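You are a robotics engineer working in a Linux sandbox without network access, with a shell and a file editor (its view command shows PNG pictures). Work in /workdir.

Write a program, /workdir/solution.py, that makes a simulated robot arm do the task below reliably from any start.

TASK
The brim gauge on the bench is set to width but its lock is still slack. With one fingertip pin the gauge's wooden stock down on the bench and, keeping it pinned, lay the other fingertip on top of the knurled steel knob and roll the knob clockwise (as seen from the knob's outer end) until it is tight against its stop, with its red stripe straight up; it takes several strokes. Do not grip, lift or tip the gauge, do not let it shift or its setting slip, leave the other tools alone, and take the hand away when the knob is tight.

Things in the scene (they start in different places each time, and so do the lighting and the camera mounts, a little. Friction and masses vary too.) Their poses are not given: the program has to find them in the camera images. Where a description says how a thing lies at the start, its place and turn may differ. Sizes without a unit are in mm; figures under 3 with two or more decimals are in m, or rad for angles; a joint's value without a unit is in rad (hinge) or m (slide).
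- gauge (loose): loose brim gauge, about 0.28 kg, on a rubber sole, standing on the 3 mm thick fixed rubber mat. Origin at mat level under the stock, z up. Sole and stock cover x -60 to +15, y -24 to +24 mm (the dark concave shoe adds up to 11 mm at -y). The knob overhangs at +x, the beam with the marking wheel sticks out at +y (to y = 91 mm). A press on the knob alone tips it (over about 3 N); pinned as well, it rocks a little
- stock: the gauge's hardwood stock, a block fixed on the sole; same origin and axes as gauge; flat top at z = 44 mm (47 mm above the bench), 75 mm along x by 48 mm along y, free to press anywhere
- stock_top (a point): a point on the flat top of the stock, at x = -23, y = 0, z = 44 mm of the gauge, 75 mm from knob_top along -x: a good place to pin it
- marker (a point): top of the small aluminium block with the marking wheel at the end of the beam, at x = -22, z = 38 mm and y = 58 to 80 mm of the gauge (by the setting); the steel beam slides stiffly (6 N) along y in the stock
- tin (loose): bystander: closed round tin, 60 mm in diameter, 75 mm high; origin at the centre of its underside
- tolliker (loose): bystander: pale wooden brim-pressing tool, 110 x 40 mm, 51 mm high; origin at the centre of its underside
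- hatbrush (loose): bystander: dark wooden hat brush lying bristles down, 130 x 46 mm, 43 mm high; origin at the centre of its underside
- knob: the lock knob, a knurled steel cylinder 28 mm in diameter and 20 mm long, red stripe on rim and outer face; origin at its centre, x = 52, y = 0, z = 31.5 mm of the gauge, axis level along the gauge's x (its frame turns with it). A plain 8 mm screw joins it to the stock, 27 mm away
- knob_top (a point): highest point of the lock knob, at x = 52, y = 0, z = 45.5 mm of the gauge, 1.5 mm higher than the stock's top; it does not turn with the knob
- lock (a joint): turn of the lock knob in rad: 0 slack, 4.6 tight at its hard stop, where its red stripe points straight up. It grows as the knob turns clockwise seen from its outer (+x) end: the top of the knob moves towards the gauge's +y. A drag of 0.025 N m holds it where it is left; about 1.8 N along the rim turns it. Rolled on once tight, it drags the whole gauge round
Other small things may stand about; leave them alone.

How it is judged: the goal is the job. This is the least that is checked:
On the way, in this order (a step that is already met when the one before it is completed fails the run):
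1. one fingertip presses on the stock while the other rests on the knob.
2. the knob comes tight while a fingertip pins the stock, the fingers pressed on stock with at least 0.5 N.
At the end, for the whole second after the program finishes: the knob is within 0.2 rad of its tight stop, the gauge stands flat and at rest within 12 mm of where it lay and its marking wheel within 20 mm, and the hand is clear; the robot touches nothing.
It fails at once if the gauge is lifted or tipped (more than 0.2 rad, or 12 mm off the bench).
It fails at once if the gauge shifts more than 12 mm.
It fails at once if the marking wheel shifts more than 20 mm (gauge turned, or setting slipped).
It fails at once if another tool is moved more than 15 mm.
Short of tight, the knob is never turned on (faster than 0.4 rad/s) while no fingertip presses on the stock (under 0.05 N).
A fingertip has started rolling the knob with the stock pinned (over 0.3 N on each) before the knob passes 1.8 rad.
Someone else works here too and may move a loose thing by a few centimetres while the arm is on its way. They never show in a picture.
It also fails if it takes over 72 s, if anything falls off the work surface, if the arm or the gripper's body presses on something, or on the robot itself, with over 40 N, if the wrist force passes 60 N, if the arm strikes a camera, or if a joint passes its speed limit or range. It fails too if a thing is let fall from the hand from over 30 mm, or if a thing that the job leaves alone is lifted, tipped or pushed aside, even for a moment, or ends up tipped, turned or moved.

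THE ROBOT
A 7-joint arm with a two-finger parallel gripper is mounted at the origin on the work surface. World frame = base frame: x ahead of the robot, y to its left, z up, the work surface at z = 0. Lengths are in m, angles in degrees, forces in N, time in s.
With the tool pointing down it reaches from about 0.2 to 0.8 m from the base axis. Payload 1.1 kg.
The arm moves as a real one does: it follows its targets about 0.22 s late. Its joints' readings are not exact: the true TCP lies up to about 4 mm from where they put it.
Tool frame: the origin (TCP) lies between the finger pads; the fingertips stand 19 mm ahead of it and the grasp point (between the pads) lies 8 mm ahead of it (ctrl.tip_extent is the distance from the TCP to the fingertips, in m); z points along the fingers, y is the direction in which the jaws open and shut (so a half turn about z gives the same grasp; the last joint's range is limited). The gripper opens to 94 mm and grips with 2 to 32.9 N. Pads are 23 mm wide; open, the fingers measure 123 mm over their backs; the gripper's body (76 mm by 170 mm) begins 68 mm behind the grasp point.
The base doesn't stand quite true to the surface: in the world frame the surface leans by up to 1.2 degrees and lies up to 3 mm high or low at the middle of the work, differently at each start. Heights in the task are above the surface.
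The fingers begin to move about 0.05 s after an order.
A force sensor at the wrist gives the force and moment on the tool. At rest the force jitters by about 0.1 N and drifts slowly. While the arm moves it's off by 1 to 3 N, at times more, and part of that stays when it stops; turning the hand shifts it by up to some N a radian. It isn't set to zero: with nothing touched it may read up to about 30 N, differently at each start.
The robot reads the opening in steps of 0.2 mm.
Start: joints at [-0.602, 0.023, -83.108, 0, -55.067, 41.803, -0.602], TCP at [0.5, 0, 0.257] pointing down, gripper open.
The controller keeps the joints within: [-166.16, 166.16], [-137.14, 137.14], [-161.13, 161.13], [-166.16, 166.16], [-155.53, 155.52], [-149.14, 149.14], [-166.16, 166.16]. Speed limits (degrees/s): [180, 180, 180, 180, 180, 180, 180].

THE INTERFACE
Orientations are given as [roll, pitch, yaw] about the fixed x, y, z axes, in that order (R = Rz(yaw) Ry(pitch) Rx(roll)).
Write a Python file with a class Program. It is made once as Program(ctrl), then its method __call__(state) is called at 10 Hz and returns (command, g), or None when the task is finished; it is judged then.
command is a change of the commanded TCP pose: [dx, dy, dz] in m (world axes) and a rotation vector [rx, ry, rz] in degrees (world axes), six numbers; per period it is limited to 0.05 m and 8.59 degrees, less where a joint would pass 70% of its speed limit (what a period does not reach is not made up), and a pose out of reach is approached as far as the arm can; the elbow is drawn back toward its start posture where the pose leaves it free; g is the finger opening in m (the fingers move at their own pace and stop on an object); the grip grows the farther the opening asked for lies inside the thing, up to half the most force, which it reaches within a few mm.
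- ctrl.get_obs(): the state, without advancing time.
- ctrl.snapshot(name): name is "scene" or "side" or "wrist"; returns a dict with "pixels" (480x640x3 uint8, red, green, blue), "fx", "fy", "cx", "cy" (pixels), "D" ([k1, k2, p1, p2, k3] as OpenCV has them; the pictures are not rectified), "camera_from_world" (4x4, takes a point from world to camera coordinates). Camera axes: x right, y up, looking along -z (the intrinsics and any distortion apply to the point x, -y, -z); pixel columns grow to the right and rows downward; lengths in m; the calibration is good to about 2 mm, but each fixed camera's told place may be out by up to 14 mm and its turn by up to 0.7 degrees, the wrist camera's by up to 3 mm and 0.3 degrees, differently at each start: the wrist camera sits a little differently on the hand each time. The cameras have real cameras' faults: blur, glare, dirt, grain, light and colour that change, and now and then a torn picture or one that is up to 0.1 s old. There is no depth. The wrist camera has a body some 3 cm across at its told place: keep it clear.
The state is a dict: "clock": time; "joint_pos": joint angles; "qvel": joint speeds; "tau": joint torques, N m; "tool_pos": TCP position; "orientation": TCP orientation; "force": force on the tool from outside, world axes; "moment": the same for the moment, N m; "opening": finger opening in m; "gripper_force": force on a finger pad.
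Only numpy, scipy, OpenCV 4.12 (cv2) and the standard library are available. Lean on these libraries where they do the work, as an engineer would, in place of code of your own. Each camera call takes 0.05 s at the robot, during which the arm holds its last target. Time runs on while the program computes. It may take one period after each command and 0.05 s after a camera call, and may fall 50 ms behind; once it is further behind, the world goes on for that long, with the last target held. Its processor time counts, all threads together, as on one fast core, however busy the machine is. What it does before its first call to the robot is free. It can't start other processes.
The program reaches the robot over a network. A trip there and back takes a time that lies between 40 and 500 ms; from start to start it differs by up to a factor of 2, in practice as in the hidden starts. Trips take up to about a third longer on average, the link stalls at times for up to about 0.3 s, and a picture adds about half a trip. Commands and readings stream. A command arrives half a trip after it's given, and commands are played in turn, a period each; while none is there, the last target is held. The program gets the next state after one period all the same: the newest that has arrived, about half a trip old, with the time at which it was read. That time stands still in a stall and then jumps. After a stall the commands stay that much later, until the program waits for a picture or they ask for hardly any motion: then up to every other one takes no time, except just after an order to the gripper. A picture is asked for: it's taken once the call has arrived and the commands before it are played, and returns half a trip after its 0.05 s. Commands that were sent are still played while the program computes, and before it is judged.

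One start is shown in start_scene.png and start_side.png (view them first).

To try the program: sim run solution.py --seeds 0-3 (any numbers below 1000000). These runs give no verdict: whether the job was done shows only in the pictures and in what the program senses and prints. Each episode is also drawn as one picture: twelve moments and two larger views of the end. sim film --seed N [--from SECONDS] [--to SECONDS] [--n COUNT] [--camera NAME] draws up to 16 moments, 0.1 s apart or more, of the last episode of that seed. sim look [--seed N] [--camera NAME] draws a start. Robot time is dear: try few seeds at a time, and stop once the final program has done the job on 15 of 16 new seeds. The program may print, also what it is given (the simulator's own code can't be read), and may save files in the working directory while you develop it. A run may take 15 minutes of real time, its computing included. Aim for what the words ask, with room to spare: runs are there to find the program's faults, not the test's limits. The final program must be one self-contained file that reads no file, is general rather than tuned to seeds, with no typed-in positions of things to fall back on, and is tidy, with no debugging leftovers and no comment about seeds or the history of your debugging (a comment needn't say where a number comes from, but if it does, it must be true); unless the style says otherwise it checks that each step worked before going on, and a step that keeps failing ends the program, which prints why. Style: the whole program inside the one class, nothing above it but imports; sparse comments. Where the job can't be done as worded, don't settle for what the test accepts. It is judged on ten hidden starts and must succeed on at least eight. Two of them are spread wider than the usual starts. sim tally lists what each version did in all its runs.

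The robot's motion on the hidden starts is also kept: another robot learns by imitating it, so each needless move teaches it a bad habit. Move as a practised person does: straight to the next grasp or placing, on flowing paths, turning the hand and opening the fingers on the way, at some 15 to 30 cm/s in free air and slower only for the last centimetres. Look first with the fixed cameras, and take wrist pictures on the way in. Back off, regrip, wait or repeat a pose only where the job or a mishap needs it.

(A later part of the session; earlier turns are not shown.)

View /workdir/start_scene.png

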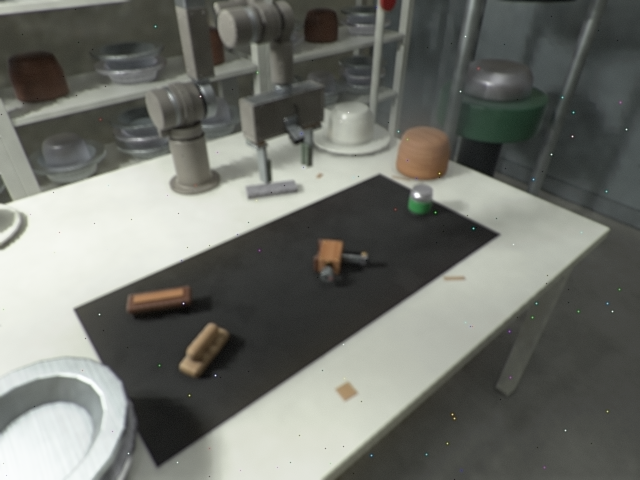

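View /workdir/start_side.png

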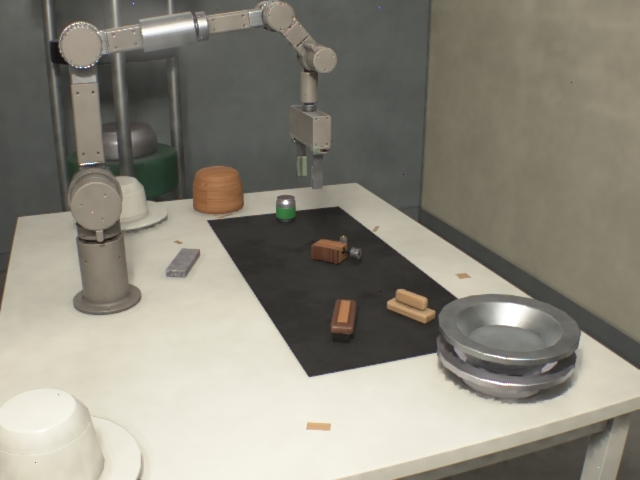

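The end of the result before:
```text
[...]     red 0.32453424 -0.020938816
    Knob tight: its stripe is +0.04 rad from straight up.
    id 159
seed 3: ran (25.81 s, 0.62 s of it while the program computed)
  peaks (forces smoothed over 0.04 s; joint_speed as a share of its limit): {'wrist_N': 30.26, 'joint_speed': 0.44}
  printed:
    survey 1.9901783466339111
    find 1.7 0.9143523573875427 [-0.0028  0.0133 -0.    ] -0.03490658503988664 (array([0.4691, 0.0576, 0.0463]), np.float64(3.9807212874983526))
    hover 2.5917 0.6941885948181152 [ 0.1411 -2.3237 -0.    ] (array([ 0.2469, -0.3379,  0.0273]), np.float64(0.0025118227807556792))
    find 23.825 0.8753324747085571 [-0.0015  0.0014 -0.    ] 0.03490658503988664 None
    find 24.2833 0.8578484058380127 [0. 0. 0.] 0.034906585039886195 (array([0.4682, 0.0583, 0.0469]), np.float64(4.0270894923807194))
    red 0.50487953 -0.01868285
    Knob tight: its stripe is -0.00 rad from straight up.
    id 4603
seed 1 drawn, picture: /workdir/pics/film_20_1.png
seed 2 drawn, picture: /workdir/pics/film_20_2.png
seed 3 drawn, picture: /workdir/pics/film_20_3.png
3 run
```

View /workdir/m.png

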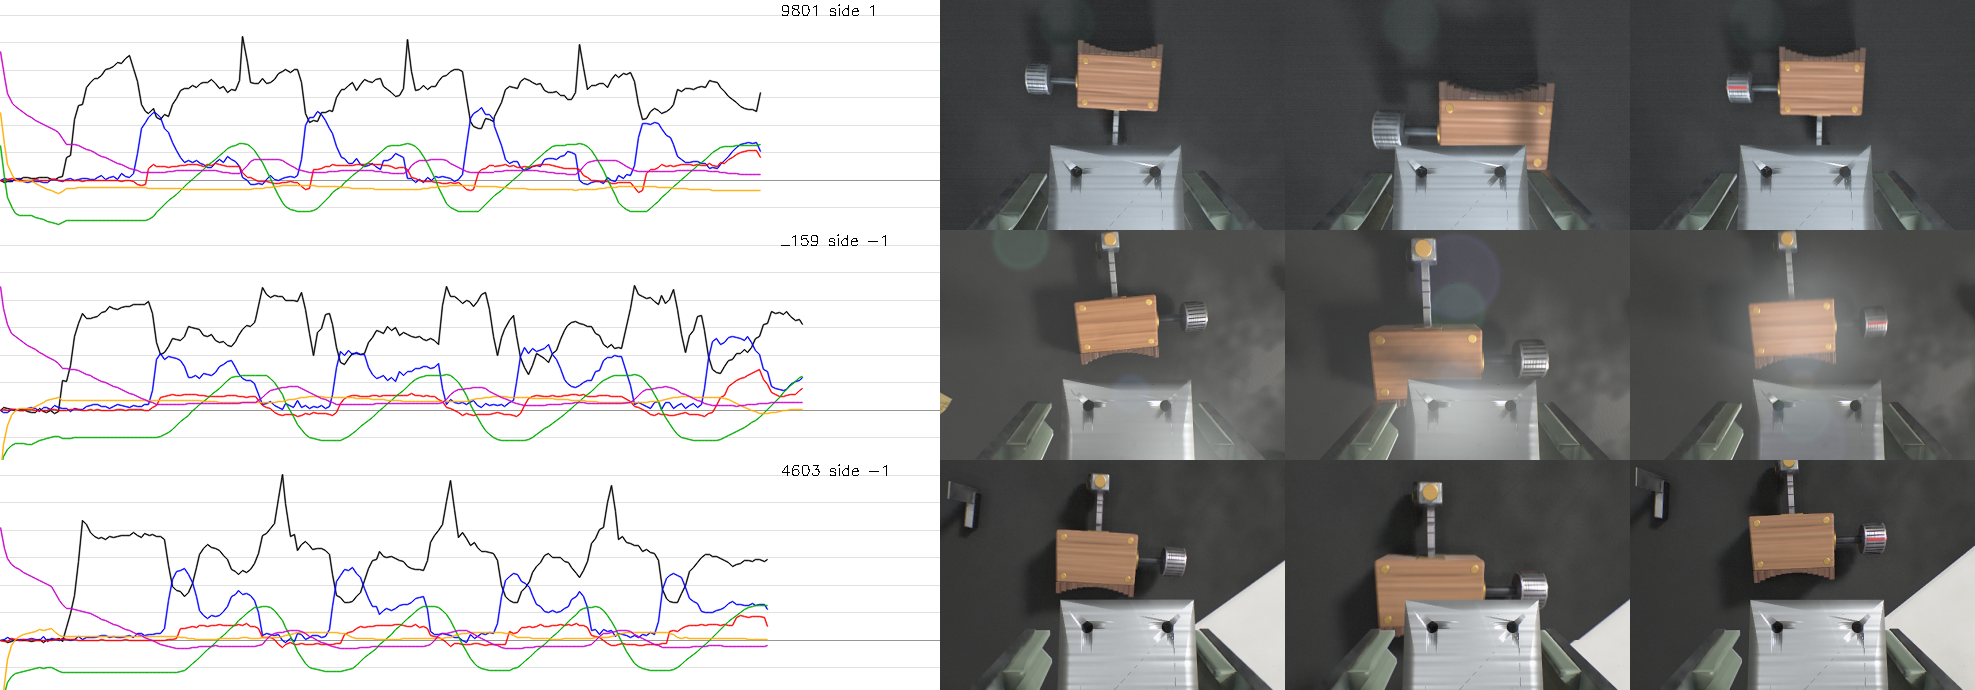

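```bash
cd /workdir; python3 show.py t 9801 | sed -n '14,90p;165,200p' | cut -c1-150; echo; python3 show.py t 159 | tail -50;  python3 show.py t 4603 | tail -38
```

```text
pin    4.21 pin  0.1 knob  0.0 rim  0.0 [0.0 0.1] cmd [ 0.0  0.0 -1.4] 6.0 -8.8 tip [ 0.3 -1.9  3.0] k [-11.0   9.3] [-0.5 -6.1 -8.8]
pin    4.31 pin  0.1 knob  0.0 rim  0.0 [0.0 0.0] cmd [ 0.0  0.0 -2.0] 6.0 -8.8 tip [ 0.3 -2.2  2.7] k [-11.3   8.9] [-0.5 -6.1 -8.8]
pin    4.40 pin  0.5 knob -0.1 rim -0.1 [0.2 0.3] cmd [ 0.0  0.0 -2.6] 6.0 -8.8 tip [ 0.3 -2.4  2.3] k [-11.5   8.6] [-0.6 -6.1 -8.8]
pin    4.51 pin  0.7 knob -0.3 rim -0.0 [0.2 0.1] cmd [ 0.0  0.0 -3.2] 6.0 -8.8 tip [ 0.3 -2.0  1.3] k [-11.1   7.6] [-0.5 -6.1 -8.8]
land   4.60 pin  4.2 knob  0.1 rim -0.0 [0.2 0.3] cmd [ 0.0  0.0 -0.2] 5.7 -8.8 tip [ 0.3 -1.5  0.2] k [-10.6   6.5] [-0.4 -6.1 -8.8]
land   4.71 pin  4.5 knob  0.2 rim -0.1 [0.1 0.8] cmd [ 0.0  0.0 -0.3] 5.4 -8.8 tip [ 0.3 -1.5  0.2] k [-10.6   6.5] [-0.4 -6.1 -8.8]
land   4.80 pin 10.9 knob -0.2 rim -0.1 [0.5 0.6] cmd [ 0.0  0.0 -0.4] 5.1 -8.8 tip [ 0.3 -1.5  0.1] k [-10.6   6.4] [-0.4 -6.1 -8.8]
land   4.91 pin 13.5 knob  0.1 rim -0.1 [-1.2 -0.2] cmd [-0.0  0.0 -0.5] 4.8 -8.8 tip [ 0.3 -1.4  0.1] k [-10.6   6.3] [-0.4 -6.0 -8.9]
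land   5.01 pin 13.7 knob  0.2 rim -0.2 [-0.4 -1.4] cmd [-0.0 -0.0 -0.6] 4.5 -8.8 tip [ 0.3 -1.4  0.1] k [-10.5   6.0] [-0.4 -5.7 -8.8]
land   5.11 pin 16.9 knob  0.4 rim -0.0 [-0.3 -1.1] cmd [-0.0 -0.1 -0.6] 4.2 -8.8 tip [ 0.3 -1.4  0.0] k [-10.5   5.6] [-0.4 -5.4 -8.8]
land   5.20 pin 17.8 knob  0.1 rim -0.1 [-0.1 -1.1] cmd [-0.0 -0.1 -0.6] 3.9 -8.8 tip [ 0.3 -1.4  0.0] k [-10.5   5.3] [-0.4 -5.1 -8.8]
land   5.31 pin 18.4 knob  0.2 rim -0.1 [-0.0 -1.0] cmd [-0.0 -0.1 -0.7] 3.6 -8.8 tip [ 0.3 -1.4  0.0] k [-10.5   5.0] [-0.4 -4.8 -8.8]
land   5.40 pin 18.5 knob  0.5 rim -0.1 [-0.2 -1.0] cmd [-0.0 -0.2 -0.7] 3.3 -8.8 tip [ 0.3 -1.4  0.0] k [-10.4   4.7] [-0.4 -4.5 -8.8]
land   5.50 pin 19.0 knob  0.7 rim -0.1 [-0.2 -1.0] cmd [-0.0 -0.2 -0.7] 3.0 -8.8 tip [ 0.3 -1.4  0.0] k [-10.4   4.4] [-0.4 -4.2 -8.8]
land   5.60 pin 20.0 knob  0.2 rim -0.1 [ 0.1 -1.0] cmd [-0.0 -0.2 -0.7] 2.7 -8.8 tip [ 0.3 -1.4  0.0] k [-10.4   4.0] [-0.4 -3.9 -8.8]
land   5.70 pin 20.2 knob  0.4 rim -0.0 [-0.0 -0.9] cmd [-0.0 -0.3 -0.7] 2.4 -8.8 tip [ 0.3 -1.4  0.0] k [-10.4   3.7] [-0.4 -3.6 -8.8]
land   5.81 pin 20.6 knob  0.7 rim -0.2 [-0.0 -0.8] cmd [-0.0 -0.3 -0.6] 2.1 -8.8 tip [ 0.3 -1.4  0.0] k [-10.4   3.4] [-0.4 -3.3 -8.8]
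land   5.91 pin 21.4 knob  0.2 rim -0.1 [ 0.2 -0.8] cmd [-0.0 -0.3 -0.6] 1.8 -8.8 tip [ 0.3 -1.4  0.0] k [-10.4   3.1] [-0.5 -3.0 -8.8]
land   6.00 pin 21.1 knob  1.1 rim -0.3 [-0.1 -0.5] cmd [-0.0 -0.3 -0.6] 1.5 -8.8 tip [ 0.3 -1.4  0.0] k [-10.4   2.8] [-0.5 -2.7 -8.8]
land   6.10 pin 22.2 knob  0.5 rim -0.1 [ 0.2 -0.8] cmd [ 0.0 -0.4 -0.5] 1.2 -8.8 tip [ 0.3 -1.4  0.0] k [-10.4   2.5] [-0.5 -2.4 -8.8]
land   6.21 pin 22.6 knob  0.5 rim -0.0 [ 0.2 -0.7] cmd [ 0.0 -0.4 -0.5] 0.9 -8.8 tip [ 0.2 -1.4  0.0] k [-10.4   2.2] [-0.5 -2.1 -8.8]
land   6.30 pin 20.3 knob  1.1 rim -0.2 [-0.1 -0.3] cmd [ 0.0 -0.4 -0.5] 0.6 -8.8 tip [ 0.3 -1.4  0.1] k [-10.5   1.9] [-0.5 -1.8 -8.8]
roll   6.41 pin 17.9 knob  4.9 rim -0.8 [-0.4  1.0] cmd [ 0.0 -0.4 -0.4] 1.1 -7.9 tip [ 0.3 -1.4  0.1] k [-10.5   1.6] [-0.4 -1.5 -8.8]
roll   6.51 pin 13.7 knob  9.3 rim -1.1 [-1.2  1.3] cmd [-0.0 -0.4 -0.4] 1.1 -7.0 tip [ 0.3 -1.4  0.2] k [-10.5   1.4] [-0.4 -1.2 -8.8]
roll   6.61 pin 12.4 knob 10.4 rim -0.8 [-0.7  1.4] cmd [-0.0 -0.4 -0.3] 1.2 -6.1 tip [ 0.3 -1.4  0.2] k [-10.5   1.4] [-0.4 -1.1 -8.8]
roll   6.70 pin 12.0 knob 11.3 rim  2.1 [-0.6  2.2] cmd [-0.1 -0.3 -0.3] 1.3 -5.2 tip [ 0.3 -1.5  0.2] k [-10.4   1.4] [-0.4 -1.1 -8.6]
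roll   6.81 pin 13.0 knob 12.3 rim  2.9 [0.9 1.2] cmd [-0.0 -0.2 -0.2] 1.4 -4.3 tip [ 0.4 -1.5  0.2] k [-9.5  1.3] [-0.3 -1.1 -7.7]
roll   6.91 pin 11.3 knob 12.2 rim  2.4 [-0.4  0.2] cmd [-0.1 -0.1 -0.2] 1.5 -3.4 tip [ 0.4 -1.5  0.2] k [-8.4  1.4] [-0.3 -1.2 -6.7]
roll   7.00 pin 10.9 knob 11.3 rim  2.4 [-1.2 -1.4] cmd [-0.1 -0.1 -0.1] 1.6 -2.5 tip [ 0.5 -1.6  0.2] k [-7.4  1.4] [-0.3 -1.2 -5.7]
roll   7.11 pin 11.9 knob  9.4 rim  2.4 [-1.6 -2.4] cmd [-0.2 -0.1 -0.1] 1.7 -1.6 tip [ 0.5 -1.6  0.2] k [-6.3  1.4] [-0.3 -1.2 -4.6]
roll   7.20 pin 11.5 knob  8.7 rim  2.3 [-1.4 -2.7] cmd [-0.2 -0.1 -0.1] 1.7 -0.7 tip [ 0.5 -1.6  0.2] k [-5.4  1.5] [-0.3 -1.3 -3.7]
roll   7.31 pin 13.7 knob  6.9 rim  2.4 [-0.8 -2.3] cmd [-0.2 -0.1 -0.1] 1.7 0.2 tip [ 0.5 -1.6  0.1] k [-4.5  1.6] [-0.3 -1.4 -2.8]
roll   7.40 pin 14.8 knob  5.4 rim  2.5 [-0.5 -2.9] cmd [-0.3 -0.1 -0.1] 1.7 1.1 tip [ 0.6 -1.6  0.1] k [-3.6  1.7] [-0.3 -1.5 -2.0]
roll   7.50 pin 16.2 knob  4.2 rim  2.6 [-0.0 -3.0] cmd [-0.3 -0.1 -0.1] 1.6 2.0 tip [ 0.6 -1.6  0.1] k [-2.7  1.7] [-0.3 -1.5 -1.0]
roll   7.61 pin 16.6 knob  3.2 rim  2.6 [ 0.4 -3.0] cmd [-0.3 -0.1 -0.1] 1.6 2.9 tip [ 0.6 -1.6  0.1] k [-1.7  1.7] [-0.3 -1.6 -0.0]
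roll   7.71 pin 16.6 knob  3.5 rim  2.8 [ 0.6 -3.3] cmd [-0.3 -0.1 -0.1] 1.5 3.8 tip [ 0.6 -1.6  0.1] k [-0.8  1.7] [-0.3 -1.6  0.9]
roll   7.81 pin 17.3 knob  3.1 rim  2.8 [ 0.9 -3.1] cmd [-0.3 -0.1 -0.1] 1.4 4.7 tip [ 0.7 -1.7  0.1] k [0.1 1.7] [-0.3 -1.6  1.7]
roll   7.91 pin 16.7 knob  3.6 rim  2.7 [ 0.7 -3.2] cmd [-0.3 -0.1 -0.1] 1.4 5.6 tip [ 0.7 -1.7  0.1] k [1.0 1.7] [-0.3 -1.5  2.6]
roll   8.01 pin 17.6 knob  3.0 rim  2.7 [ 1.0 -3.0] cmd [-0.3 -0.0 -0.1] 1.3 6.5 tip [ 0.7 -1.7  0.1] k [1.9 1.7] [-0.3 -1.5  3.5]
roll   8.10 pin 17.7 knob  2.9 rim  2.5 [ 1.0 -3.0] cmd [-0.4 -0.0 -0.1] 1.2 7.4 tip [ 0.7 -1.7  0.1] k [2.7 1.7] [-0.3 -1.5  4.2]
roll   8.21 pin 17.8 knob  2.2 rim  2.8 [ 2.6 -3.3] cmd [-0.3 -0.0 -0.1] 1.2 8.3 tip [ 0.7 -1.7  0.1] k [3.7 1.7] [-0.4 -1.5  5.2]
roll   8.30 pin 18.3 knob  2.4 rim  2.7 [ 2.0 -3.0] cmd [-0.3 -0.0 -0.0] 1.1 9.2 tip [ 0.7 -1.7  0.1] k [4.5 1.7] [-0.4 -1.5  5.9]
roll   8.40 pin 17.6 knob  3.1 rim  2.9 [ 2.5 -3.5] cmd [-0.3 -0.0 -0.0] 1.0 10.1 tip [ 0.7 -1.7  0.1] k [5.3 1.6] [-0.4 -1.5  6.8]
roll   8.51 pin 16.6 knob  3.8 rim  2.8 [ 2.2 -3.3] cmd [-0.3 -0.0 -0.0] 0.9 10.5 tip [ 0.7 -1.7  0.1] k [6.4 1.5] [-0.4 -1.4  7.8]
roll   8.60 pin 16.9 knob  3.1 rim  2.7 [ 2.4 -3.2] cmd [-0.2 -0.0 -0.0] 0.9 10.5 tip [ 0.7 -1.7  0.1] k [7.3 1.4] [-0.4 -1.3  8.7]
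back   8.71 pin 15.9 knob  4.2 rim  2.5 [ 1.9 -3.4] cmd [-0.2 -0.0 -0.0] 1.3 10.5 tip [ 0.8 -1.7  0.1] k [8.2 1.3] [-0.4 -1.2  9.6]
back   8.81 pin 16.5 knob  3.7 rim  2.5 [ 2.0 -3.5] cmd [-0.2 -0.0 -0.0] 2.4 10.5 tip [ 0.8 -1.7  0.1] k [8.8 1.3] [-0.4 -1.1 10.1]
back   8.90 pin 16.2 knob  3.4 rim  2.4 [ 2.1 -3.2] cmd [-0.2 -0.0 -0.0] 3.4 10.2 tip [ 0.8 -1.7  0.1] k [9.0 1.3] [-0.4 -1.1 10.3]
back   9.01 pin 18.1 knob  2.5 rim  2.4 [ 0.3 -2.2] cmd [-0.2 -0.0 -0.0] 3.9 9.3 tip [ 0.8 -1.7  0.1] k [9.4 1.3] [-0.3 -1.1 10.7]
back   9.10 pin 26.0 knob  0.4 rim  1.4 [ 0.2 -2.0] cmd [-0.3 -0.0  0.1] 3.9 7.9 tip [ 0.8 -1.7 -0.0] k [9.6 1.6] [-0.4 -1.6 10.9]
back   9.21 pin 21.4 knob -0.1 rim  0.5 [ 0.0 -2.6] cmd [-0.3 -0.0  0.1] 3.9 6.1 tip [ 0.8 -1.7  0.0] k [9.2 2.7] [-0.4 -2.5 10.6]
back   9.30 pin 17.6 knob -0.9 rim  0.4 [-0.2 -3.2] cmd [-0.3 -0.1  0.0] 3.9 4.0 tip [ 0.8 -1.6  0.1] k [8.7 3.3] [-0.5 -3.1 10.0]
back   9.40 pin 17.5 knob -0.9 rim  0.0 [-0.8 -2.7] cmd [-0.4 -0.2 -0.0] 3.9 1.7 tip [ 0.8 -1.6  0.1] k [7.7 3.6] [-0.5 -3.5  9.0]
back   9.50 pin 17.5 knob -0.6 rim -0.2 [-1.7 -2.4] cmd [-0.5 -0.2 -0.1] 3.9 -0.6 tip [ 0.7 -1.6  0.1] k [6.2 3.7] [-0.5 -3.5  7.6]
back   9.60 pin 18.5 knob -0.9 rim -0.3 [-1.6 -2.4] cmd [-0.5 -0.3 -0.1] 3.9 -2.7 tip [ 0.6 -1.5  0.1] k [4.5 3.7] [-0.4 -3.5  5.8]
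back   9.70 pin 17.6 knob  0.1 rim -0.2 [-2.1 -2.9] cmd [-0.6 -0.4 -0.1] 3.6 -4.5 tip [ 0.6 -1.4  0.1] k [2.5 3.7] [-0.4 -3.6  3.8]
back   9.80 pin 17.6 knob  0.9 rim -0.4 [-2.3 -2.1] cmd [-0.7 -0.4 -0.1] 3.0 -5.9 tip [ 0.6 -1.3  0.0] k [0.4 3.8] [-0.4 -3.6  1.6]
back   9.91 pin 18.2 knob  0.0 rim -0.6 [-1.9 -1.7] cmd [-0.7 -0.5 -0.2] 2.3 -6.8 tip [ 0.5 -1.2  0.0] k [-2.0  3.8] [-0.3 -3.6 -0.7]
back  10.01 pin 19.3 knob -0.1 rim -0.6 [-2.0 -1.4] cmd [-0.8 -0.6 -0.2] 2.1 -7.1 tip [ 0.5 -1.1  0.0] k [-4.0  3.8] [-0.3 -3.6 -2.8]
land  10.11 pin 19.7 knob  0.3 rim -0.5 [ 0.6 -1.1] cmd [-0.8 -0.7 -0.2] 1.8 -7.1 tip [ 0.4 -1.0  0.0] k [-5.9  3.6] [-0.3 -3.5 -4.7]
land  10.20 pin 20.0 knob  0.4 rim -0.4 [ 1.2 -1.0] cmd [-0.7 -0.7 -0.2] 1.5 -7.1 tip [ 0.3 -1.0  0.0] k [-6.9  3.1] [-0.2 -3.0 -5.7]
land  10.31 pin 19.6 knob  0.7 rim -0.4 [ 1.0 -0.8] cmd [-0.7 -0.8 -0.2] 1.2 -7.1 tip [ 0.2 -1.0  0.0] k [-7.6  2.7] [-0.2 -2.5 -6.5]
land  10.41 pin 20.1 knob  0.5 rim -0.5 [ 1.2 -0.4] cmd [-0.7 -0.9 -0.2] 0.9 -7.1 tip [ 0.2 -1.0  0.1] k [-8.0  2.3] [-0.2 -2.2 -6.8]
land  10.51 pin 20.1 knob  0.9 rim -0.5 [ 1.2 -0.3] cmd [-0.6 -0.9 -0.2] 0.6 -7.1 tip [ 0.2 -1.0  0.1] k [-8.1  2.0] [-0.2 -1.9 -6.9]
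roll  10.60 pin 17.7 knob  3.7 rim -1.1 [0.7 0.2] cmd [-0.6 -1.0 -0.1] 1.0 -6.2 tip [ 0.3 -1.0  0.1] k [-8.2  1.7] [-0.2 -1.6 -7.0]
roll  10.71 pin 12.1 knob  9.9 rim -1.8 [-0.3  0.5] cmd [-0.6 -1.1 -0.1] 1.1 -5.3 tip [ 0.3 -1.0  0.2] k [-8.2  1.5] [-0.1 -1.3 -7.0]
roll  10.81 pin 10.5 knob 11.3 rim -1.5 [-0.0  0.7] cmd [-0.6 -1.1 -0.1] 1.2 -4.4 tip [ 0.3 -1.0  0.2] k [-8.2  1.4] [-0.1 -1.2 -7.0]
roll  10.91 pin 10.9 knob 11.4 rim  1.9 [0.4 0.9] cmd [-0.6 -1.1 -0.0] 1.3 -3.5 tip [ 0.3 -1.1  0.2] k [-8.0  1.4] [-0.1 -1.2 -6.7]
roll  11.00 pin 10.6 knob 12.5 rim  1.9 [0.9 2.5] cmd [-0.6 -1.0  0.0] 1.4 -2.6 tip [ 0.3 -1.1  0.2] k [-7.4  1.4] [-0.0 -1.2 -6.0]
roll  11.10 pin 12.2 knob 11.8 rim  2.1 [0.7 1.5] cmd [-0.6 -1.0  0.1] 1.5 -1.7 tip [ 0.3 -1.1  0.2] k [-6.4  1.4] [ 0.0 -1.2 -5.1]
roll  11.21 pin 12.2 knob 10.9 rim  2.4 [-0.4  0.2] cmd [-0.6 -0.9  0.1] 1.6 -0.8 tip [ 0.4 -1.1  0.2] k [-5.2  1.4] [ 0.0 -1.2 -4.0]
roll  11.31 pin 12.6 knob  9.3 rim  2.5 [-0.8 -0.7] cmd [-0.6 -0.9  0.1] 1.6 0.1 tip [ 0.5 -1.2  0.2] k [-4.2  1.5] [ 0.0 -1.2 -3.0]
roll  11.40 pin 12.4 knob  8.5 rim  2.8 [-0.7 -1.8] cmd [-0.6 -0.9  0.2] 1.7 1.0 tip [ 0.4 -1.2  0.2] k [-3.4  1.5] [ 0.0 -1.3 -2.1]
roll  11.50 pin 14.9 knob  6.0 rim  2.7 [-0.0 -1.3] cmd [-0.6 -0.9  0.2] 1.7 1.9 tip [ 0.4 -1.3  0.1] k [-2.6  1.6] [ 0.0 -1.4 -1.2]
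roll  11.61 pin 16.5 knob  4.1 rim  2.6 [ 0.5 -1.4] cmd [-0.6 -0.9  0.2] 1.6 2.8 tip [ 0.4 -1.3  0.1] k [-1.6  1.7] [-0.0 -1.5 -0.2]
roll  11.71 pin 16.5 knob  3.9 rim  2.6 [ 0.4 -1.8] cmd [-0.6 -0.8  0.2] 1.6 3.7 tip [ 0.5 -1.4  0.1] k [-0.7  1.7] [-0.0 -1.6  0.7]
roll  11.81 pin 17.3 knob  3.0 rim  2.7 [ 0.9 -1.9] cmd [-0.6 -0.8  0.2] 1.5 4.6 tip [ 0.5 -1.4  0.1] k [0.2 1.7] [-0.0 -1.6  1.6]
roll  19.31 pin 11.1 knob 10.2 rim -1.9 [-0.3  0.7] cmd [-0.6 -1.5  0.1] 1.2 -4.3 tip [ 0.1 -1.2  0.2] k [-8.2  1.5] [-0.1 -1.3 -6.8]
roll  19.40 pin 11.2 knob 10.3 rim  1.2 [0.0 1.1] cmd [-0.6 -1.5  0.1] 1.3 -3.4 tip [ 0.2 -1.2  0.2] k [-8.1  1.5] [-0.1 -1.3 -6.6]
roll  19.50 pin 12.4 knob 10.1 rim  1.8 [1.1 2.6] cmd [-0.5 -1.4  0.2] 1.4 -2.5 tip [ 0.2 -1.3  0.2] k [-7.4  1.5] [ 0.0 -1.3 -6.0]
roll  19.61 pin 12.9 knob 10.5 rim  2.0 [2.0 1.5] cmd [-0.5 -1.3  0.2] 1.5 -1.6 tip [ 0.2 -1.3  0.2] k [-6.4  1.5] [ 0.1 -1.3 -4.9]
roll  19.70 pin 12.6 knob 10.2 rim  2.2 [0.6 0.6] cmd [-0.4 -1.3  0.2] 1.5 -0.7 tip [ 0.2 -1.3  0.1] k [-5.5  1.5] [ 0.1 -1.3 -4.0]
roll  19.80 pin 12.1 knob  9.4 rim  2.8 [-0.7 -1.1] cmd [-0.5 -1.3  0.3] 1.6 0.2 tip [ 0.3 -1.3  0.1] k [-4.5  1.5] [ 0.1 -1.3 -3.0]
roll  19.91 pin 12.5 knob  8.2 rim  2.5 [-0.6 -1.5] cmd [-0.5 -1.2  0.3] 1.6 1.1 tip [ 0.3 -1.4  0.2] k [-3.4  1.5] [ 0.1 -1.3 -2.0]
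roll  20.01 pin 12.9 knob  7.8 rim  2.5 [-1.0 -1.0] cmd [-0.5 -1.2  0.3] 1.7 2.0 tip [ 0.3 -1.4  0.1] k [-2.5  1.5] [ 0.1 -1.3 -1.0]
roll  20.10 pin 13.7 knob  6.4 rim  2.5 [-0.5 -1.4] cmd [-0.5 -1.2  0.3] 1.6 2.9 tip [ 0.4 -1.5  0.1] k [-1.7  1.6] [ 0.0 -1.4 -0.2]
roll  20.20 pin 16.4 knob  4.2 rim  2.6 [ 0.3 -1.7] cmd [-0.5 -1.2  0.3] 1.6 3.8 tip [ 0.4 -1.5  0.1] k [-0.8  1.7] [ 0.0 -1.5  0.7]
roll  20.31 pin 16.2 knob  3.7 rim  2.8 [ 0.2 -1.8] cmd [-0.5 -1.1  0.3] 1.5 4.7 tip [ 0.4 -1.6  0.1] k [0.1 1.7] [-0.0 -1.5  1.7]
roll  20.41 pin 16.6 knob  3.2 rim  2.8 [ 0.5 -2.0] cmd [-0.5 -1.1  0.3] 1.5 5.6 tip [ 0.4 -1.6  0.1] k [1.0 1.7] [-0.0 -1.5  2.6]
roll  20.50 pin 16.7 knob  3.2 rim  2.8 [ 0.6 -2.2] cmd [-0.5 -1.1  0.3] 1.4 6.5 tip [ 0.4 -1.7  0.1] k [1.8 1.7] [-0.0 -1.5  3.4]
roll  20.60 pin 16.5 knob  3.4 rim  2.6 [ 0.4 -2.0] cmd [-0.5 -1.0  0.3] 1.4 7.4 tip [ 0.5 -1.7  0.1] k [2.7 1.7] [-0.1 -1.5  4.3]
roll  20.71 pin 16.9 knob  3.3 rim  2.8 [ 0.4 -2.5] cmd [-0.5 -1.0  0.3] 1.3 8.3 tip [ 0.5 -1.7  0.1] k [3.6 1.7] [-0.1 -1.5  5.2]
roll  20.80 pin 17.0 knob  3.1 rim  2.6 [ 0.2 -2.3] cmd [-0.5 -1.0  0.3] 1.2 9.2 tip [ 0.5 -1.8  0.1] k [4.4 1.7] [-0.1 -1.5  6.0]
roll  20.91 pin 16.9 knob  3.0 rim  2.6 [ 1.5 -2.2] cmd [-0.5 -0.9  0.3] 1.2 10.1 tip [ 0.5 -1.8  0.1] k [5.4 1.6] [-0.1 -1.5  6.9]
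roll  21.01 pin 18.0 knob  2.1 rim  2.9 [ 3.0 -2.7] cmd [-0.4 -0.9  0.3] 1.1 10.6 tip [ 0.5 -1.8  0.1] k [6.3 1.6] [-0.2 -1.5  7.8]
roll  21.10 pin 17.9 knob  2.2 rim  2.7 [ 2.4 -2.7] cmd [-0.4 -0.9  0.3] 1.0 10.6 tip [ 0.5 -1.8  0.1] k [7.1 1.6] [-0.2 -1.5  8.6]
roll  21.21 pin 17.7 knob  2.0 rim  2.5 [ 2.5 -2.7] cmd [-0.3 -0.9  0.3] 0.9 10.6 tip [ 0.5 -1.8  0.1] k [8.0 1.6] [-0.2 -1.4  9.5]
roll  21.30 pin 16.9 knob  2.8 rim  3.1 [ 2.1 -3.0] cmd [-0.3 -0.8  0.3] 0.8 10.7 tip [ 0.5 -1.9  0.1] k [8.5 1.4] [-0.2 -1.3 10.0]
roll  21.41 pin 16.1 knob  3.5 rim  3.1 [ 1.8 -3.1] cmd [-0.3 -0.8  0.3] 0.8 10.7 tip [ 0.5 -1.9  0.1] k [8.7 1.3] [-0.2 -1.2 10.2]
roll  21.51 pin 15.2 knob  4.3 rim  3.7 [ 1.6 -3.1] cmd [-0.2 -0.7  0.3] 0.7 10.7 tip [ 0.5 -1.9  0.1] k [8.8 1.2] [-0.3 -1.1 10.3]
roll  21.61 pin 14.6 knob  5.2 rim  4.2 [ 1.4 -3.0] cmd [-0.2 -0.7  0.3] 0.7 10.7 tip [ 0.5 -1.9  0.1] k [8.8 1.2] [-0.3 -1.0 10.4]
roll  21.70 pin 14.0 knob  5.9 rim  4.7 [ 1.3 -3.1] cmd [-0.2 -0.6  0.3] 0.7 10.7 tip [ 0.5 -1.9  0.1] k [8.9 1.1] [-0.3 -0.9 10.4]
roll  21.81 pin 13.4 knob  6.5 rim  5.1 [ 1.1 -3.1] cmd [-0.2 -0.5  0.3] 0.7 10.7 tip [ 0.6 -1.9  0.2] k [8.9 1.1] [-0.3 -0.9 10.4]
roll  21.91 pin 13.1 knob  6.6 rim  5.2 [ 1.1 -3.1] cmd [-0.2 -0.4  0.3] 0.7 10.7 tip [ 0.6 -1.9  0.2] k [8.9 1.0] [-0.3 -0.9 10.5]
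away  22.01 pin 12.9 knob  6.8 rim  5.4 [ 1.1 -3.4] cmd [-0.2 -0.4  0.3] 1.5 10.7 tip [ 0.6 -1.9  0.2] k [8.9 1.0] [-0.3 -0.8 10.5]
away  22.11 pin 12.9 knob  6.6 rim  5.4 [ 1.2 -3.6] cmd [-0.2 -0.3  0.3] 2.3 10.7 tip [ 0.6 -1.9  0.2] k [8.9 1.0] [-0.3 -0.8 10.5]
away  22.21 pin 12.4 knob  6.7 rim  5.3 [ 1.1 -3.6] cmd [-0.2 -0.2  0.2] 3.1 10.7 tip [ 0.6 -1.9  0.2] k [8.9 1.0] [-0.3 -0.8 10.5]
away  22.31 pin 15.9 knob  5.1 rim  4.0 [-0.7 -1.6] cmd [-0.2 -0.1  0.3] 3.9 10.7 tip [ 0.6 -2.0  0.1] k [9.2 1.1] [-0.3 -0.9 10.9]

roll  18.69 pin 11.8 knob  9.5 rim  2.4 [-0.7 -2.1] cmd [0.1 1.5 0.3] -0.0 7.4 tip [0.6 1.4 1.2] k [8.7 1.2] [0.1 0.1 7.1]
back  18.79 pin 11.2 knob  9.9 rim  2.4 [-0.8 -2.2] cmd [0.1 1.5 0.3] 0.4 7.4 tip [0.6 1.4 1.2] k [8.9 1.2] [0.1 0.0 7.3]
back  18.89 pin 11.3 knob  9.7 rim  2.5 [-0.2 -2.6] cmd [0.1 1.5 0.3] 1.5 7.4 tip [0.6 1.4 1.2] k [9.0 1.2] [0.1 0.0 7.3]
back  18.97 pin 11.2 knob  9.7 rim  2.4 [ 0.2 -2.8] cmd [0.1 1.5 0.3] 2.6 7.1 tip [0.6 1.4 1.2] k [9.0 1.2] [0.1 0.0 7.4]
back  18.97 pin 11.2 knob  9.7 rim  2.4 [ 0.2 -2.8] cmd [0.1 1.6 0.3] 3.0 6.2 tip [0.6 1.4 1.2] k [9.0 1.2] [0.1 0.0 7.4]
back  19.19 pin 18.4 knob  4.4 rim  1.5 [-0.4 -2.4] cmd [0.1 1.6 0.4] 3.0 4.8 tip [0.6 1.4 1.1] k [9.0 1.4] [ 0.0 -0.2  7.4]
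back  19.29 pin 22.6 knob  1.1 rim  0.7 [-0.7 -3.1] cmd [0.1 1.5 0.4] 3.0 3.0 tip [0.6 1.4 1.1] k [9.1 1.9] [-0.1 -0.8  7.4]
back  19.39 pin 21.0 knob  1.3 rim  0.4 [-0.9 -2.3] cmd [0.1 1.5 0.5] 3.0 0.9 tip [0.6 1.4 1.1] k [8.9 2.7] [-0.1 -1.6  7.2]
back  19.49 pin 20.6 knob  0.9 rim  0.0 [-0.8 -1.7] cmd [0.1 1.5 0.5] 3.0 -1.4 tip [0.6 1.4 1.0] k [8.4 3.4] [-0.1 -2.3  6.7]
back  19.59 pin 20.3 knob  0.7 rim -0.3 [-1.8 -0.8] cmd [0.1 1.5 0.5] 3.0 -3.7 tip [0.6 1.4 1.0] k [7.2 3.7] [-0.0 -2.6  5.6]
back  19.69 pin 20.5 knob  0.3 rim -0.9 [-1.5 -0.2] cmd [0.1 1.5 0.5] 3.0 -5.8 tip [0.7 1.5 1.0] k [5.7 3.8] [ 0.0 -2.7  4.1]
back  19.79 pin 19.8 knob  1.3 rim -1.0 [-1.5 -0.1] cmd [0.0 1.5 0.5] 2.7 -7.6 tip [0.8 1.5 1.0] k [4.0 3.9] [ 0.0 -2.8  2.4]
back  19.89 pin 19.3 knob  1.5 rim -0.7 [-1.1 -1.1] cmd [-0.0  1.4  0.5] 2.1 -9.0 tip [0.8 1.6 1.0] k [2.1 4.0] [ 0.0 -2.9  0.5]
back  19.99 pin 20.9 knob  0.1 rim -0.8 [ 0.1 -1.2] cmd [-0.0  1.4  0.6] 1.5 -9.9 tip [0.9 1.8 1.0] k [0.1 4.1] [ 0.1 -3.0 -1.6]
back  20.09 pin 19.4 knob  1.3 rim -0.8 [ 1.2 -1.2] cmd [0.0 1.3 0.6] 1.2 -10.2 tip [0.8 1.9 1.0] k [-1.8  4.2] [ 0.1 -3.1 -3.6]
land  20.19 pin 20.1 knob  1.3 rim -1.0 [ 1.7 -1.0] cmd [0.1 1.2 0.6] 0.9 -10.2 tip [0.6 2.1 1.0] k [-3.5  4.2] [ 0.1 -3.1 -5.5]
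land  20.29 pin 22.0 knob  0.3 rim -1.0 [ 0.6 -1.3] cmd [0.1 1.2 0.6] 0.6 -10.2 tip [0.7 2.2 1.0] k [-5.0  3.9] [ 0.0 -2.8 -7.0]
land  20.39 pin 18.2 knob  0.9 rim -0.8 [ 0.6 -1.0] cmd [0.1 1.1 0.6] 0.3 -10.2 tip [0.7 2.3 1.1] k [-6.3  3.5] [ 0.1 -2.3 -8.3]
land  20.49 pin 13.6 knob  1.1 rim -0.6 [ 0.5 -0.4] cmd [0.1 1.0 0.5] -0.0 -10.2 tip [0.7 2.4 1.1] k [-7.1  3.1] [ 0.1 -1.9 -9.1]
land  20.59 pin 10.5 knob  0.4 rim -0.5 [0.9 0.4] cmd [0.1 0.9 0.4] -0.3 -10.2 tip [0.7 2.4 1.2] k [-7.4  2.8] [ 0.2 -1.6 -9.5]
land  20.69 pin 13.5 knob  0.9 rim -0.8 [1.2 1.1] cmd [0.2 0.9 0.4] -0.6 -10.2 tip [0.7 2.4 1.1] k [-7.7  2.4] [ 0.2 -1.2 -9.8]
land  20.79 pin 14.4 knob  1.2 rim -0.8 [1.4 1.7] cmd [0.2 0.9 0.3] -0.9 -10.2 tip [0.7 2.4 1.1] k [-7.9  2.1] [ 0.3 -0.9 -9.9]
land  20.89 pin 17.0 knob  0.4 rim -0.8 [2.1 2.2] cmd [0.3 0.9 0.2] -1.2 -10.2 tip [0.7 2.3 1.1] k [-7.9  1.8] [ 0.4 -0.6 -9.9]
land  20.99 pin 17.2 knob  0.9 rim -0.9 [2.3 2.7] cmd [0.3 0.9 0.2] -1.5 -10.2 tip [0.7 2.3 1.1] k [-8.0  1.5] [  0.4  -0.3 -10.0]
roll  21.08 pin 14.4 knob  4.0 rim -1.2 [1.4 2.8] cmd [0.4 0.8 0.2] -1.1 -9.3 tip [0.7 2.3 1.2] k [-7.9  1.3] [ 0.5 -0.1 -9.9]
roll  21.19 pin  9.7 knob  9.4 rim -0.6 [0.4 2.0] cmd [0.4 0.8 0.2] -1.0 -8.4 tip [0.7 2.3 1.2] k [-7.9  1.0] [ 0.5  0.2 -9.9]
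roll  21.29 pin  7.4 knob 12.5 rim -0.5 [-0.2  1.7] cmd [0.4 0.8 0.2] -0.9 -7.5 tip [0.8 2.3 1.3] k [-7.9  0.8] [ 0.4  0.5 -9.9]
roll  21.39 pin  6.7 knob 13.0 rim  0.8 [0.2 0.5] cmd [0.4 0.8 0.2] -0.8 -6.6 tip [0.9 2.3 1.4] k [-7.8  0.7] [ 0.4  0.6 -9.8]
roll  21.49 pin  6.7 knob 12.0 rim  2.2 [0.0 0.4] cmd [0.3 0.8 0.2] -0.7 -5.7 tip [0.9 2.2 1.4] k [-7.6  0.8] [ 0.4  0.6 -9.5]
roll  21.58 pin  7.9 knob 12.3 rim  2.6 [-1.9 -0.4] cmd [0.3 0.9 0.2] -0.6 -4.8 tip [0.9 2.2 1.4] k [-7.0  0.8] [ 0.5  0.6 -8.9]
roll  21.69 pin  9.0 knob 13.2 rim  4.3 [-2.5 -2.5] cmd [0.2 0.9 0.2] -0.5 -3.9 tip [1.0 1.9 1.4] k [-6.5  0.7] [ 0.4  0.7 -8.2]
roll  21.79 pin  9.2 knob 13.4 rim  4.8 [-2.2 -3.5] cmd [0.1 0.9 0.2] -0.4 -3.0 tip [1.0 1.6 1.5] k [-6.1  0.7] [ 0.3  0.7 -7.4]
roll  21.89 pin 10.2 knob 13.2 rim  5.3 [-1.0 -4.4] cmd [0.1 1.0 0.3] -0.3 -2.1 tip [1.1 1.3 1.5] k [-5.6  0.7] [ 0.2  0.7 -6.6]
roll  21.99 pin 10.3 knob 13.1 rim  5.7 [-1.1 -5.0] cmd [0.0 1.1 0.3] -0.2 -1.2 tip [1.1 0.8 1.4] k [-5.0  0.8] [ 0.1  0.6 -5.7]
roll  22.09 pin 11.0 knob 12.6 rim  5.9 [-0.6 -5.6] cmd [-0.0  1.2  0.4] -0.1 -0.3 tip [1.1 0.5 1.3] k [-4.5  0.9] [ 0.0  0.4 -4.8]
roll  22.18 pin 10.4 knob 13.4 rim  6.3 [-0.9 -6.1] cmd [-0.1  1.3  0.4] 0.0 0.6 tip [1.1 0.2 1.3] k [-3.9  0.9] [-0.1  0.3 -4.0]
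roll  22.29 pin 11.4 knob 12.2 rim  6.7 [-0.4 -6.5] cmd [-0.1  1.5  0.5] 0.1 1.5 tip [ 1.2 -0.1  1.2] k [-3.3  1.0] [-0.1  0.2 -3.0]
roll  22.39 pin 13.0 knob 10.8 rim  6.9 [ 0.3 -6.6] cmd [-0.2  1.7  0.6] 0.2 2.4 tip [ 1.2 -0.4  1.2] k [-2.6  1.1] [-0.2  0.1 -2.2]
roll  22.49 pin 13.3 knob 10.2 rim  7.4 [ 0.5 -7.1] cmd [-0.2  1.9  0.6] 0.3 3.3 tip [ 1.3 -0.6  1.2] k [-1.9  1.1] [-0.3  0.1 -1.3]
roll  22.59 pin 15.6 knob  7.3 rim  5.6 [ 1.2 -6.3] cmd [-0.2  2.0  0.6] 0.3 4.2 tip [ 1.2 -0.6  1.2] k [-0.9  1.2] [-0.3 -0.0 -0.3]
roll  22.68 pin 15.8 knob  6.9 rim  4.6 [ 1.1 -6.0] cmd [-0.2  2.2  0.7] 0.3 5.1 tip [ 1.2 -0.5  1.1] k [0.1 1.3] [-0.3 -0.1  0.6]
roll  22.79 pin 17.9 knob  4.2 rim  3.1 [ 2.1 -5.2] cmd [-0.2  2.3  0.7] 0.2 6.0 tip [ 1.1 -0.5  1.1] k [1.3 1.3] [-0.3 -0.2  1.7]
roll  22.88 pin 17.6 knob  3.9 rim  2.8 [ 2.4 -5.1] cmd [-0.1  2.4  0.7] 0.2 6.9 tip [ 1.0 -0.4  1.1] k [2.2 1.4] [-0.3 -0.3  2.5]
roll  22.98 pin 17.8 knob  3.7 rim  2.5 [ 2.1 -5.2] cmd [-0.1  2.5  0.8] 0.1 7.8 tip [ 0.9 -0.3  1.1] k [3.3 1.4] [-0.3 -0.3  3.4]
roll  23.09 pin 17.5 knob  3.6 rim  2.4 [ 2.0 -5.0] cmd [-0.1  2.6  0.8] 0.1 8.7 tip [ 0.9 -0.1  1.1] k [4.4 1.4] [-0.3 -0.3  4.4]
roll  23.18 pin 17.8 knob  3.8 rim  2.6 [ 1.9 -4.8] cmd [-0.0  2.7  0.8] 0.0 8.9 tip [ 0.8 -0.1  1.1] k [5.4 1.4] [-0.4 -0.3  5.2]
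away  23.28 pin 17.0 knob  4.6 rim  2.9 [ 1.0 -5.1] cmd [-0.0  2.8  0.8] 0.8 8.9 tip [0.8 0.0 1.1] k [6.4 1.4] [-0.4 -0.3  6.1]
away  23.39 pin 16.3 knob  5.2 rim  2.8 [-0.0 -4.3] cmd [-0.0  2.9  0.9] 1.6 8.9 tip [0.8 0.1 1.1] k [7.5 1.4] [-0.4 -0.2  7.1]
away  23.49 pin 16.4 knob  5.4 rim  3.5 [ 1.0 -5.0] cmd [0.0 2.9 0.9] 2.4 8.9 tip [0.8 0.2 1.2] k [8.4 1.3] [-0.4 -0.2  7.9]
away  23.59 pin 15.6 knob  6.0 rim  3.9 [ 0.4 -4.6] cmd [0.0 3.1 0.9] 3.2 8.9 tip [0.8 0.2 1.2] k [8.7 1.3] [-0.5 -0.1  8.3]
back  19.02 pin 18.8 knob  0.9 rim -0.7 [ 0.2 -1.2] cmd [-0.2  0.5 -0.5] 0.9 -8.8 tip [-1.0  1.1 -0.7] k [-0.9  1.7] [-0.0 -2.3 -2.0]
back  19.12 pin 17.7 knob  0.8 rim -0.7 [-1.8 -1.4] cmd [-0.2  0.4 -0.5] 0.6 -9.1 tip [-0.8  1.3 -0.7] k [-2.9  1.7] [ 0.0 -2.3 -4.0]
land  19.22 pin 17.5 knob  0.5 rim -0.8 [-1.3 -0.7] cmd [-0.2  0.3 -0.5] 0.3 -9.1 tip [-0.7  1.4 -0.6] k [-4.6  1.5] [ 0.1 -2.0 -5.8]
land  19.32 pin 17.3 knob  0.7 rim -0.8 [0.5 1.0] cmd [-0.2  0.2 -0.6] 0.0 -9.1 tip [-0.7  1.4 -0.6] k [-6.1  1.0] [ 0.2 -1.6 -7.3]
land  19.42 pin 17.2 knob  0.5 rim -0.9 [0.7 1.4] cmd [-0.1  0.2 -0.6] -0.3 -9.1 tip [-0.7  1.4 -0.6] k [-6.9  0.6] [ 0.3 -1.2 -8.0]
land  19.52 pin 16.2 knob  1.0 rim -1.0 [0.1 1.9] cmd [-0.1  0.1 -0.6] -0.6 -9.1 tip [-0.7  1.4 -0.6] k [-7.4  0.2] [ 0.3 -0.8 -8.5]
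land  19.62 pin 16.4 knob  0.9 rim -0.9 [-0.2  1.7] cmd [-0.1  0.1 -0.7] -0.9 -9.1 tip [-0.6  1.4 -0.6] k [-7.7 -0.1] [ 0.3 -0.5 -8.8]
land  19.73 pin 16.0 knob  1.3 rim -0.9 [-0.7  1.8] cmd [-0.1  0.1 -0.7] -1.2 -9.1 tip [-0.6  1.4 -0.6] k [-7.9 -0.5] [ 0.3 -0.1 -9.0]
land  19.82 pin 15.8 knob  1.1 rim -0.9 [-1.1  2.6] cmd [-0.1  0.0 -0.8] -1.5 -9.1 tip [-0.6  1.3 -0.6] k [-8.0 -0.8] [ 0.3  0.2 -9.1]
roll  19.93 pin 14.4 knob  3.3 rim -0.8 [-1.1  2.0] cmd [-0.1  0.0 -0.8] -1.0 -8.2 tip [-0.6  1.3 -0.6] k [-8.0 -1.1] [ 0.3  0.5 -9.0]
roll  20.02 pin  9.1 knob  9.2 rim -0.7 [-2.2  2.0] cmd [-0.2 -0.0 -0.8] -1.0 -7.3 tip [-0.5  1.3 -0.5] k [-8.0 -1.3] [ 0.3  0.8 -9.0]
roll  20.12 pin  7.5 knob 11.2 rim -0.6 [-2.2  2.1] cmd [-0.3 -0.0 -0.9] -0.9 -6.4 tip [-0.4  1.3 -0.4] k [-8.0 -1.4] [ 0.3  1.0 -9.0]
roll  20.22 pin  7.0 knob 11.8 rim  1.5 [-1.5  1.7] cmd [-0.3  0.0 -0.9] -0.8 -5.5 tip [-0.5  1.2 -0.4] k [-7.9 -1.5] [ 0.3  1.0 -8.8]
roll  20.32 pin  6.8 knob 12.1 rim  1.8 [-0.4  1.5] cmd [-0.3  0.1 -0.9] -0.7 -4.6 tip [-0.5  0.9 -0.4] k [-7.6 -1.5] [ 0.4  1.0 -8.2]
roll  20.43 pin  6.8 knob 11.8 rim  1.5 [0.0 1.7] cmd [-0.3  0.2 -0.9] -0.6 -3.7 tip [-0.5  0.5 -0.4] k [-7.2 -1.4] [ 0.4  1.0 -7.4]
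roll  20.52 pin  8.5 knob 11.3 rim  2.1 [0.0 1.0] cmd [-0.3  0.3 -0.9] -0.5 -2.8 tip [-0.6  0.3 -0.5] k [-6.4 -1.4] [ 0.4  0.9 -6.6]
roll  20.62 pin 10.0 knob  9.5 rim  2.5 [-1.0 -0.9] cmd [-0.3  0.3 -0.9] -0.4 -1.9 tip [-0.6  0.4 -0.5] k [-5.4 -1.3] [ 0.3  0.8 -5.6]
roll  20.72 pin 12.5 knob  7.5 rim  2.6 [-0.5 -1.9] cmd [-0.3  0.4 -0.9] -0.4 -1.0 tip [-0.6  0.3 -0.5] k [-4.6 -1.3] [ 0.3  0.7 -4.8]
roll  20.82 pin 13.2 knob  6.9 rim  2.6 [-0.4 -1.8] cmd [-0.3  0.4 -0.9] -0.4 -0.1 tip [-0.6  0.3 -0.6] k [-3.7 -1.2] [ 0.2  0.6 -3.9]
roll  20.92 pin 14.0 knob  6.6 rim  2.6 [-0.3 -1.8] cmd [-0.3  0.5 -0.9] -0.4 0.8 tip [-0.7  0.3 -0.6] k [-2.9 -1.2] [ 0.2  0.6 -3.1]
roll  21.02 pin 15.0 knob  5.1 rim  2.7 [ 0.1 -2.3] cmd [-0.3  0.5 -0.9] -0.4 1.7 tip [-0.7  0.2 -0.6] k [-1.9 -1.1] [ 0.1  0.5 -2.1]
roll  21.12 pin 15.5 knob  4.9 rim  2.7 [ 0.1 -2.2] cmd [-0.3  0.6 -0.9] -0.4 2.6 tip [-0.7  0.2 -0.6] k [-1.0 -1.1] [ 0.1  0.5 -1.2]
roll  21.23 pin 15.5 knob  5.0 rim  2.8 [-0.1 -2.6] cmd [-0.2  0.6 -0.9] -0.5 3.5 tip [-0.7  0.2 -0.6] k [-0.1 -1.1] [ 0.1  0.5 -0.3]
roll  21.32 pin 15.3 knob  5.0 rim  2.8 [-0.3 -2.7] cmd [-0.2  0.6 -0.9] -0.5 4.4 tip [-0.7  0.2 -0.6] k [ 0.7 -1.1] [0.1 0.5 0.5]
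roll  21.42 pin 15.1 knob  5.4 rim  2.8 [-0.7 -3.1] cmd [-0.2  0.7 -0.9] -0.5 5.3 tip [-0.7  0.2 -0.6] k [ 1.7 -1.1] [0.1 0.5 1.5]
roll  21.52 pin 14.9 knob  5.5 rim  2.7 [-1.1 -3.3] cmd [-0.2  0.7 -0.9] -0.5 6.2 tip [-0.7  0.2 -0.6] k [ 2.8 -1.1] [0.1 0.5 2.5]
roll  21.62 pin 14.4 knob  6.0 rim  2.8 [-1.5 -3.7] cmd [-0.2  0.7 -0.9] -0.6 7.1 tip [-0.7  0.3 -0.6] k [ 3.8 -1.1] [0.1 0.5 3.4]
roll  21.72 pin 14.1 knob  6.7 rim  2.6 [-1.9 -3.7] cmd [-0.3  0.7 -0.9] -0.6 8.0 tip [-0.7  0.3 -0.6] k [ 4.7 -1.1] [0.2 0.5 4.3]
roll  21.82 pin 13.4 knob  6.9 rim  2.6 [-1.2 -2.8] cmd [-0.3  0.7 -0.9] -0.5 8.5 tip [-0.7  0.3 -0.5] k [ 5.7 -1.1] [0.1 0.6 5.2]
roll  21.92 pin 13.8 knob  6.4 rim  4.1 [-1.2 -2.8] cmd [-0.3  0.8 -0.8] -0.5 8.5 tip [-0.7  0.3 -0.6] k [ 6.3 -1.2] [0.1 0.6 5.9]
roll  22.02 pin 14.0 knob  6.5 rim  4.4 [-0.8 -3.4] cmd [-0.3  0.8 -0.8] -0.5 8.6 tip [-0.7  0.2 -0.6] k [ 7.2 -1.2] [0.1 0.6 6.8]
roll  22.12 pin 14.4 knob  6.3 rim  4.2 [-0.7 -3.3] cmd [-0.3  0.9 -0.8] -0.6 8.6 tip [-0.6  0.2 -0.6] k [ 7.9 -1.2] [0.0 0.6 7.5]
roll  22.23 pin 14.4 knob  6.3 rim  4.2 [-0.7 -3.4] cmd [-0.3  1.0 -0.8] -0.6 8.6 tip [-0.6  0.2 -0.6] k [ 8.5 -1.2] [0.0 0.6 8.0]
roll  22.32 pin 14.3 knob  6.6 rim  4.3 [-0.9 -3.8] cmd [-0.3  1.0 -0.8] -0.6 8.6 tip [-0.6  0.2 -0.6] k [ 8.7 -1.2] [0.0 0.6 8.3]
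away  22.42 pin 14.7 knob  6.4 rim  4.3 [-0.8 -4.0] cmd [-0.3  1.1 -0.8] 0.2 8.6 tip [-0.6  0.2 -0.6] k [ 8.9 -1.2] [0.0 0.6 8.4]
away  22.52 pin 14.7 knob  6.5 rim  4.2 [-0.9 -4.1] cmd [-0.3  1.1 -0.8] 1.0 8.6 tip [-0.6  0.2 -0.6] k [ 9.0 -1.1] [0.0 0.6 8.5]
away  22.62 pin 14.4 knob  6.4 rim  4.1 [-1.3 -4.0] cmd [-0.4  1.1 -0.8] 1.8 8.6 tip [-0.6  0.2 -0.6] k [ 9.0 -1.1] [-0.0  0.6  8.6]
away  22.72 pin 14.7 knob  5.5 rim  2.4 [-1.9 -2.5] cmd [-0.4  1.2 -0.8] 2.6 8.6 tip [-0.6  0.2 -0.6] k [ 9.1 -1.0] [-0.1  0.5  8.6]
```

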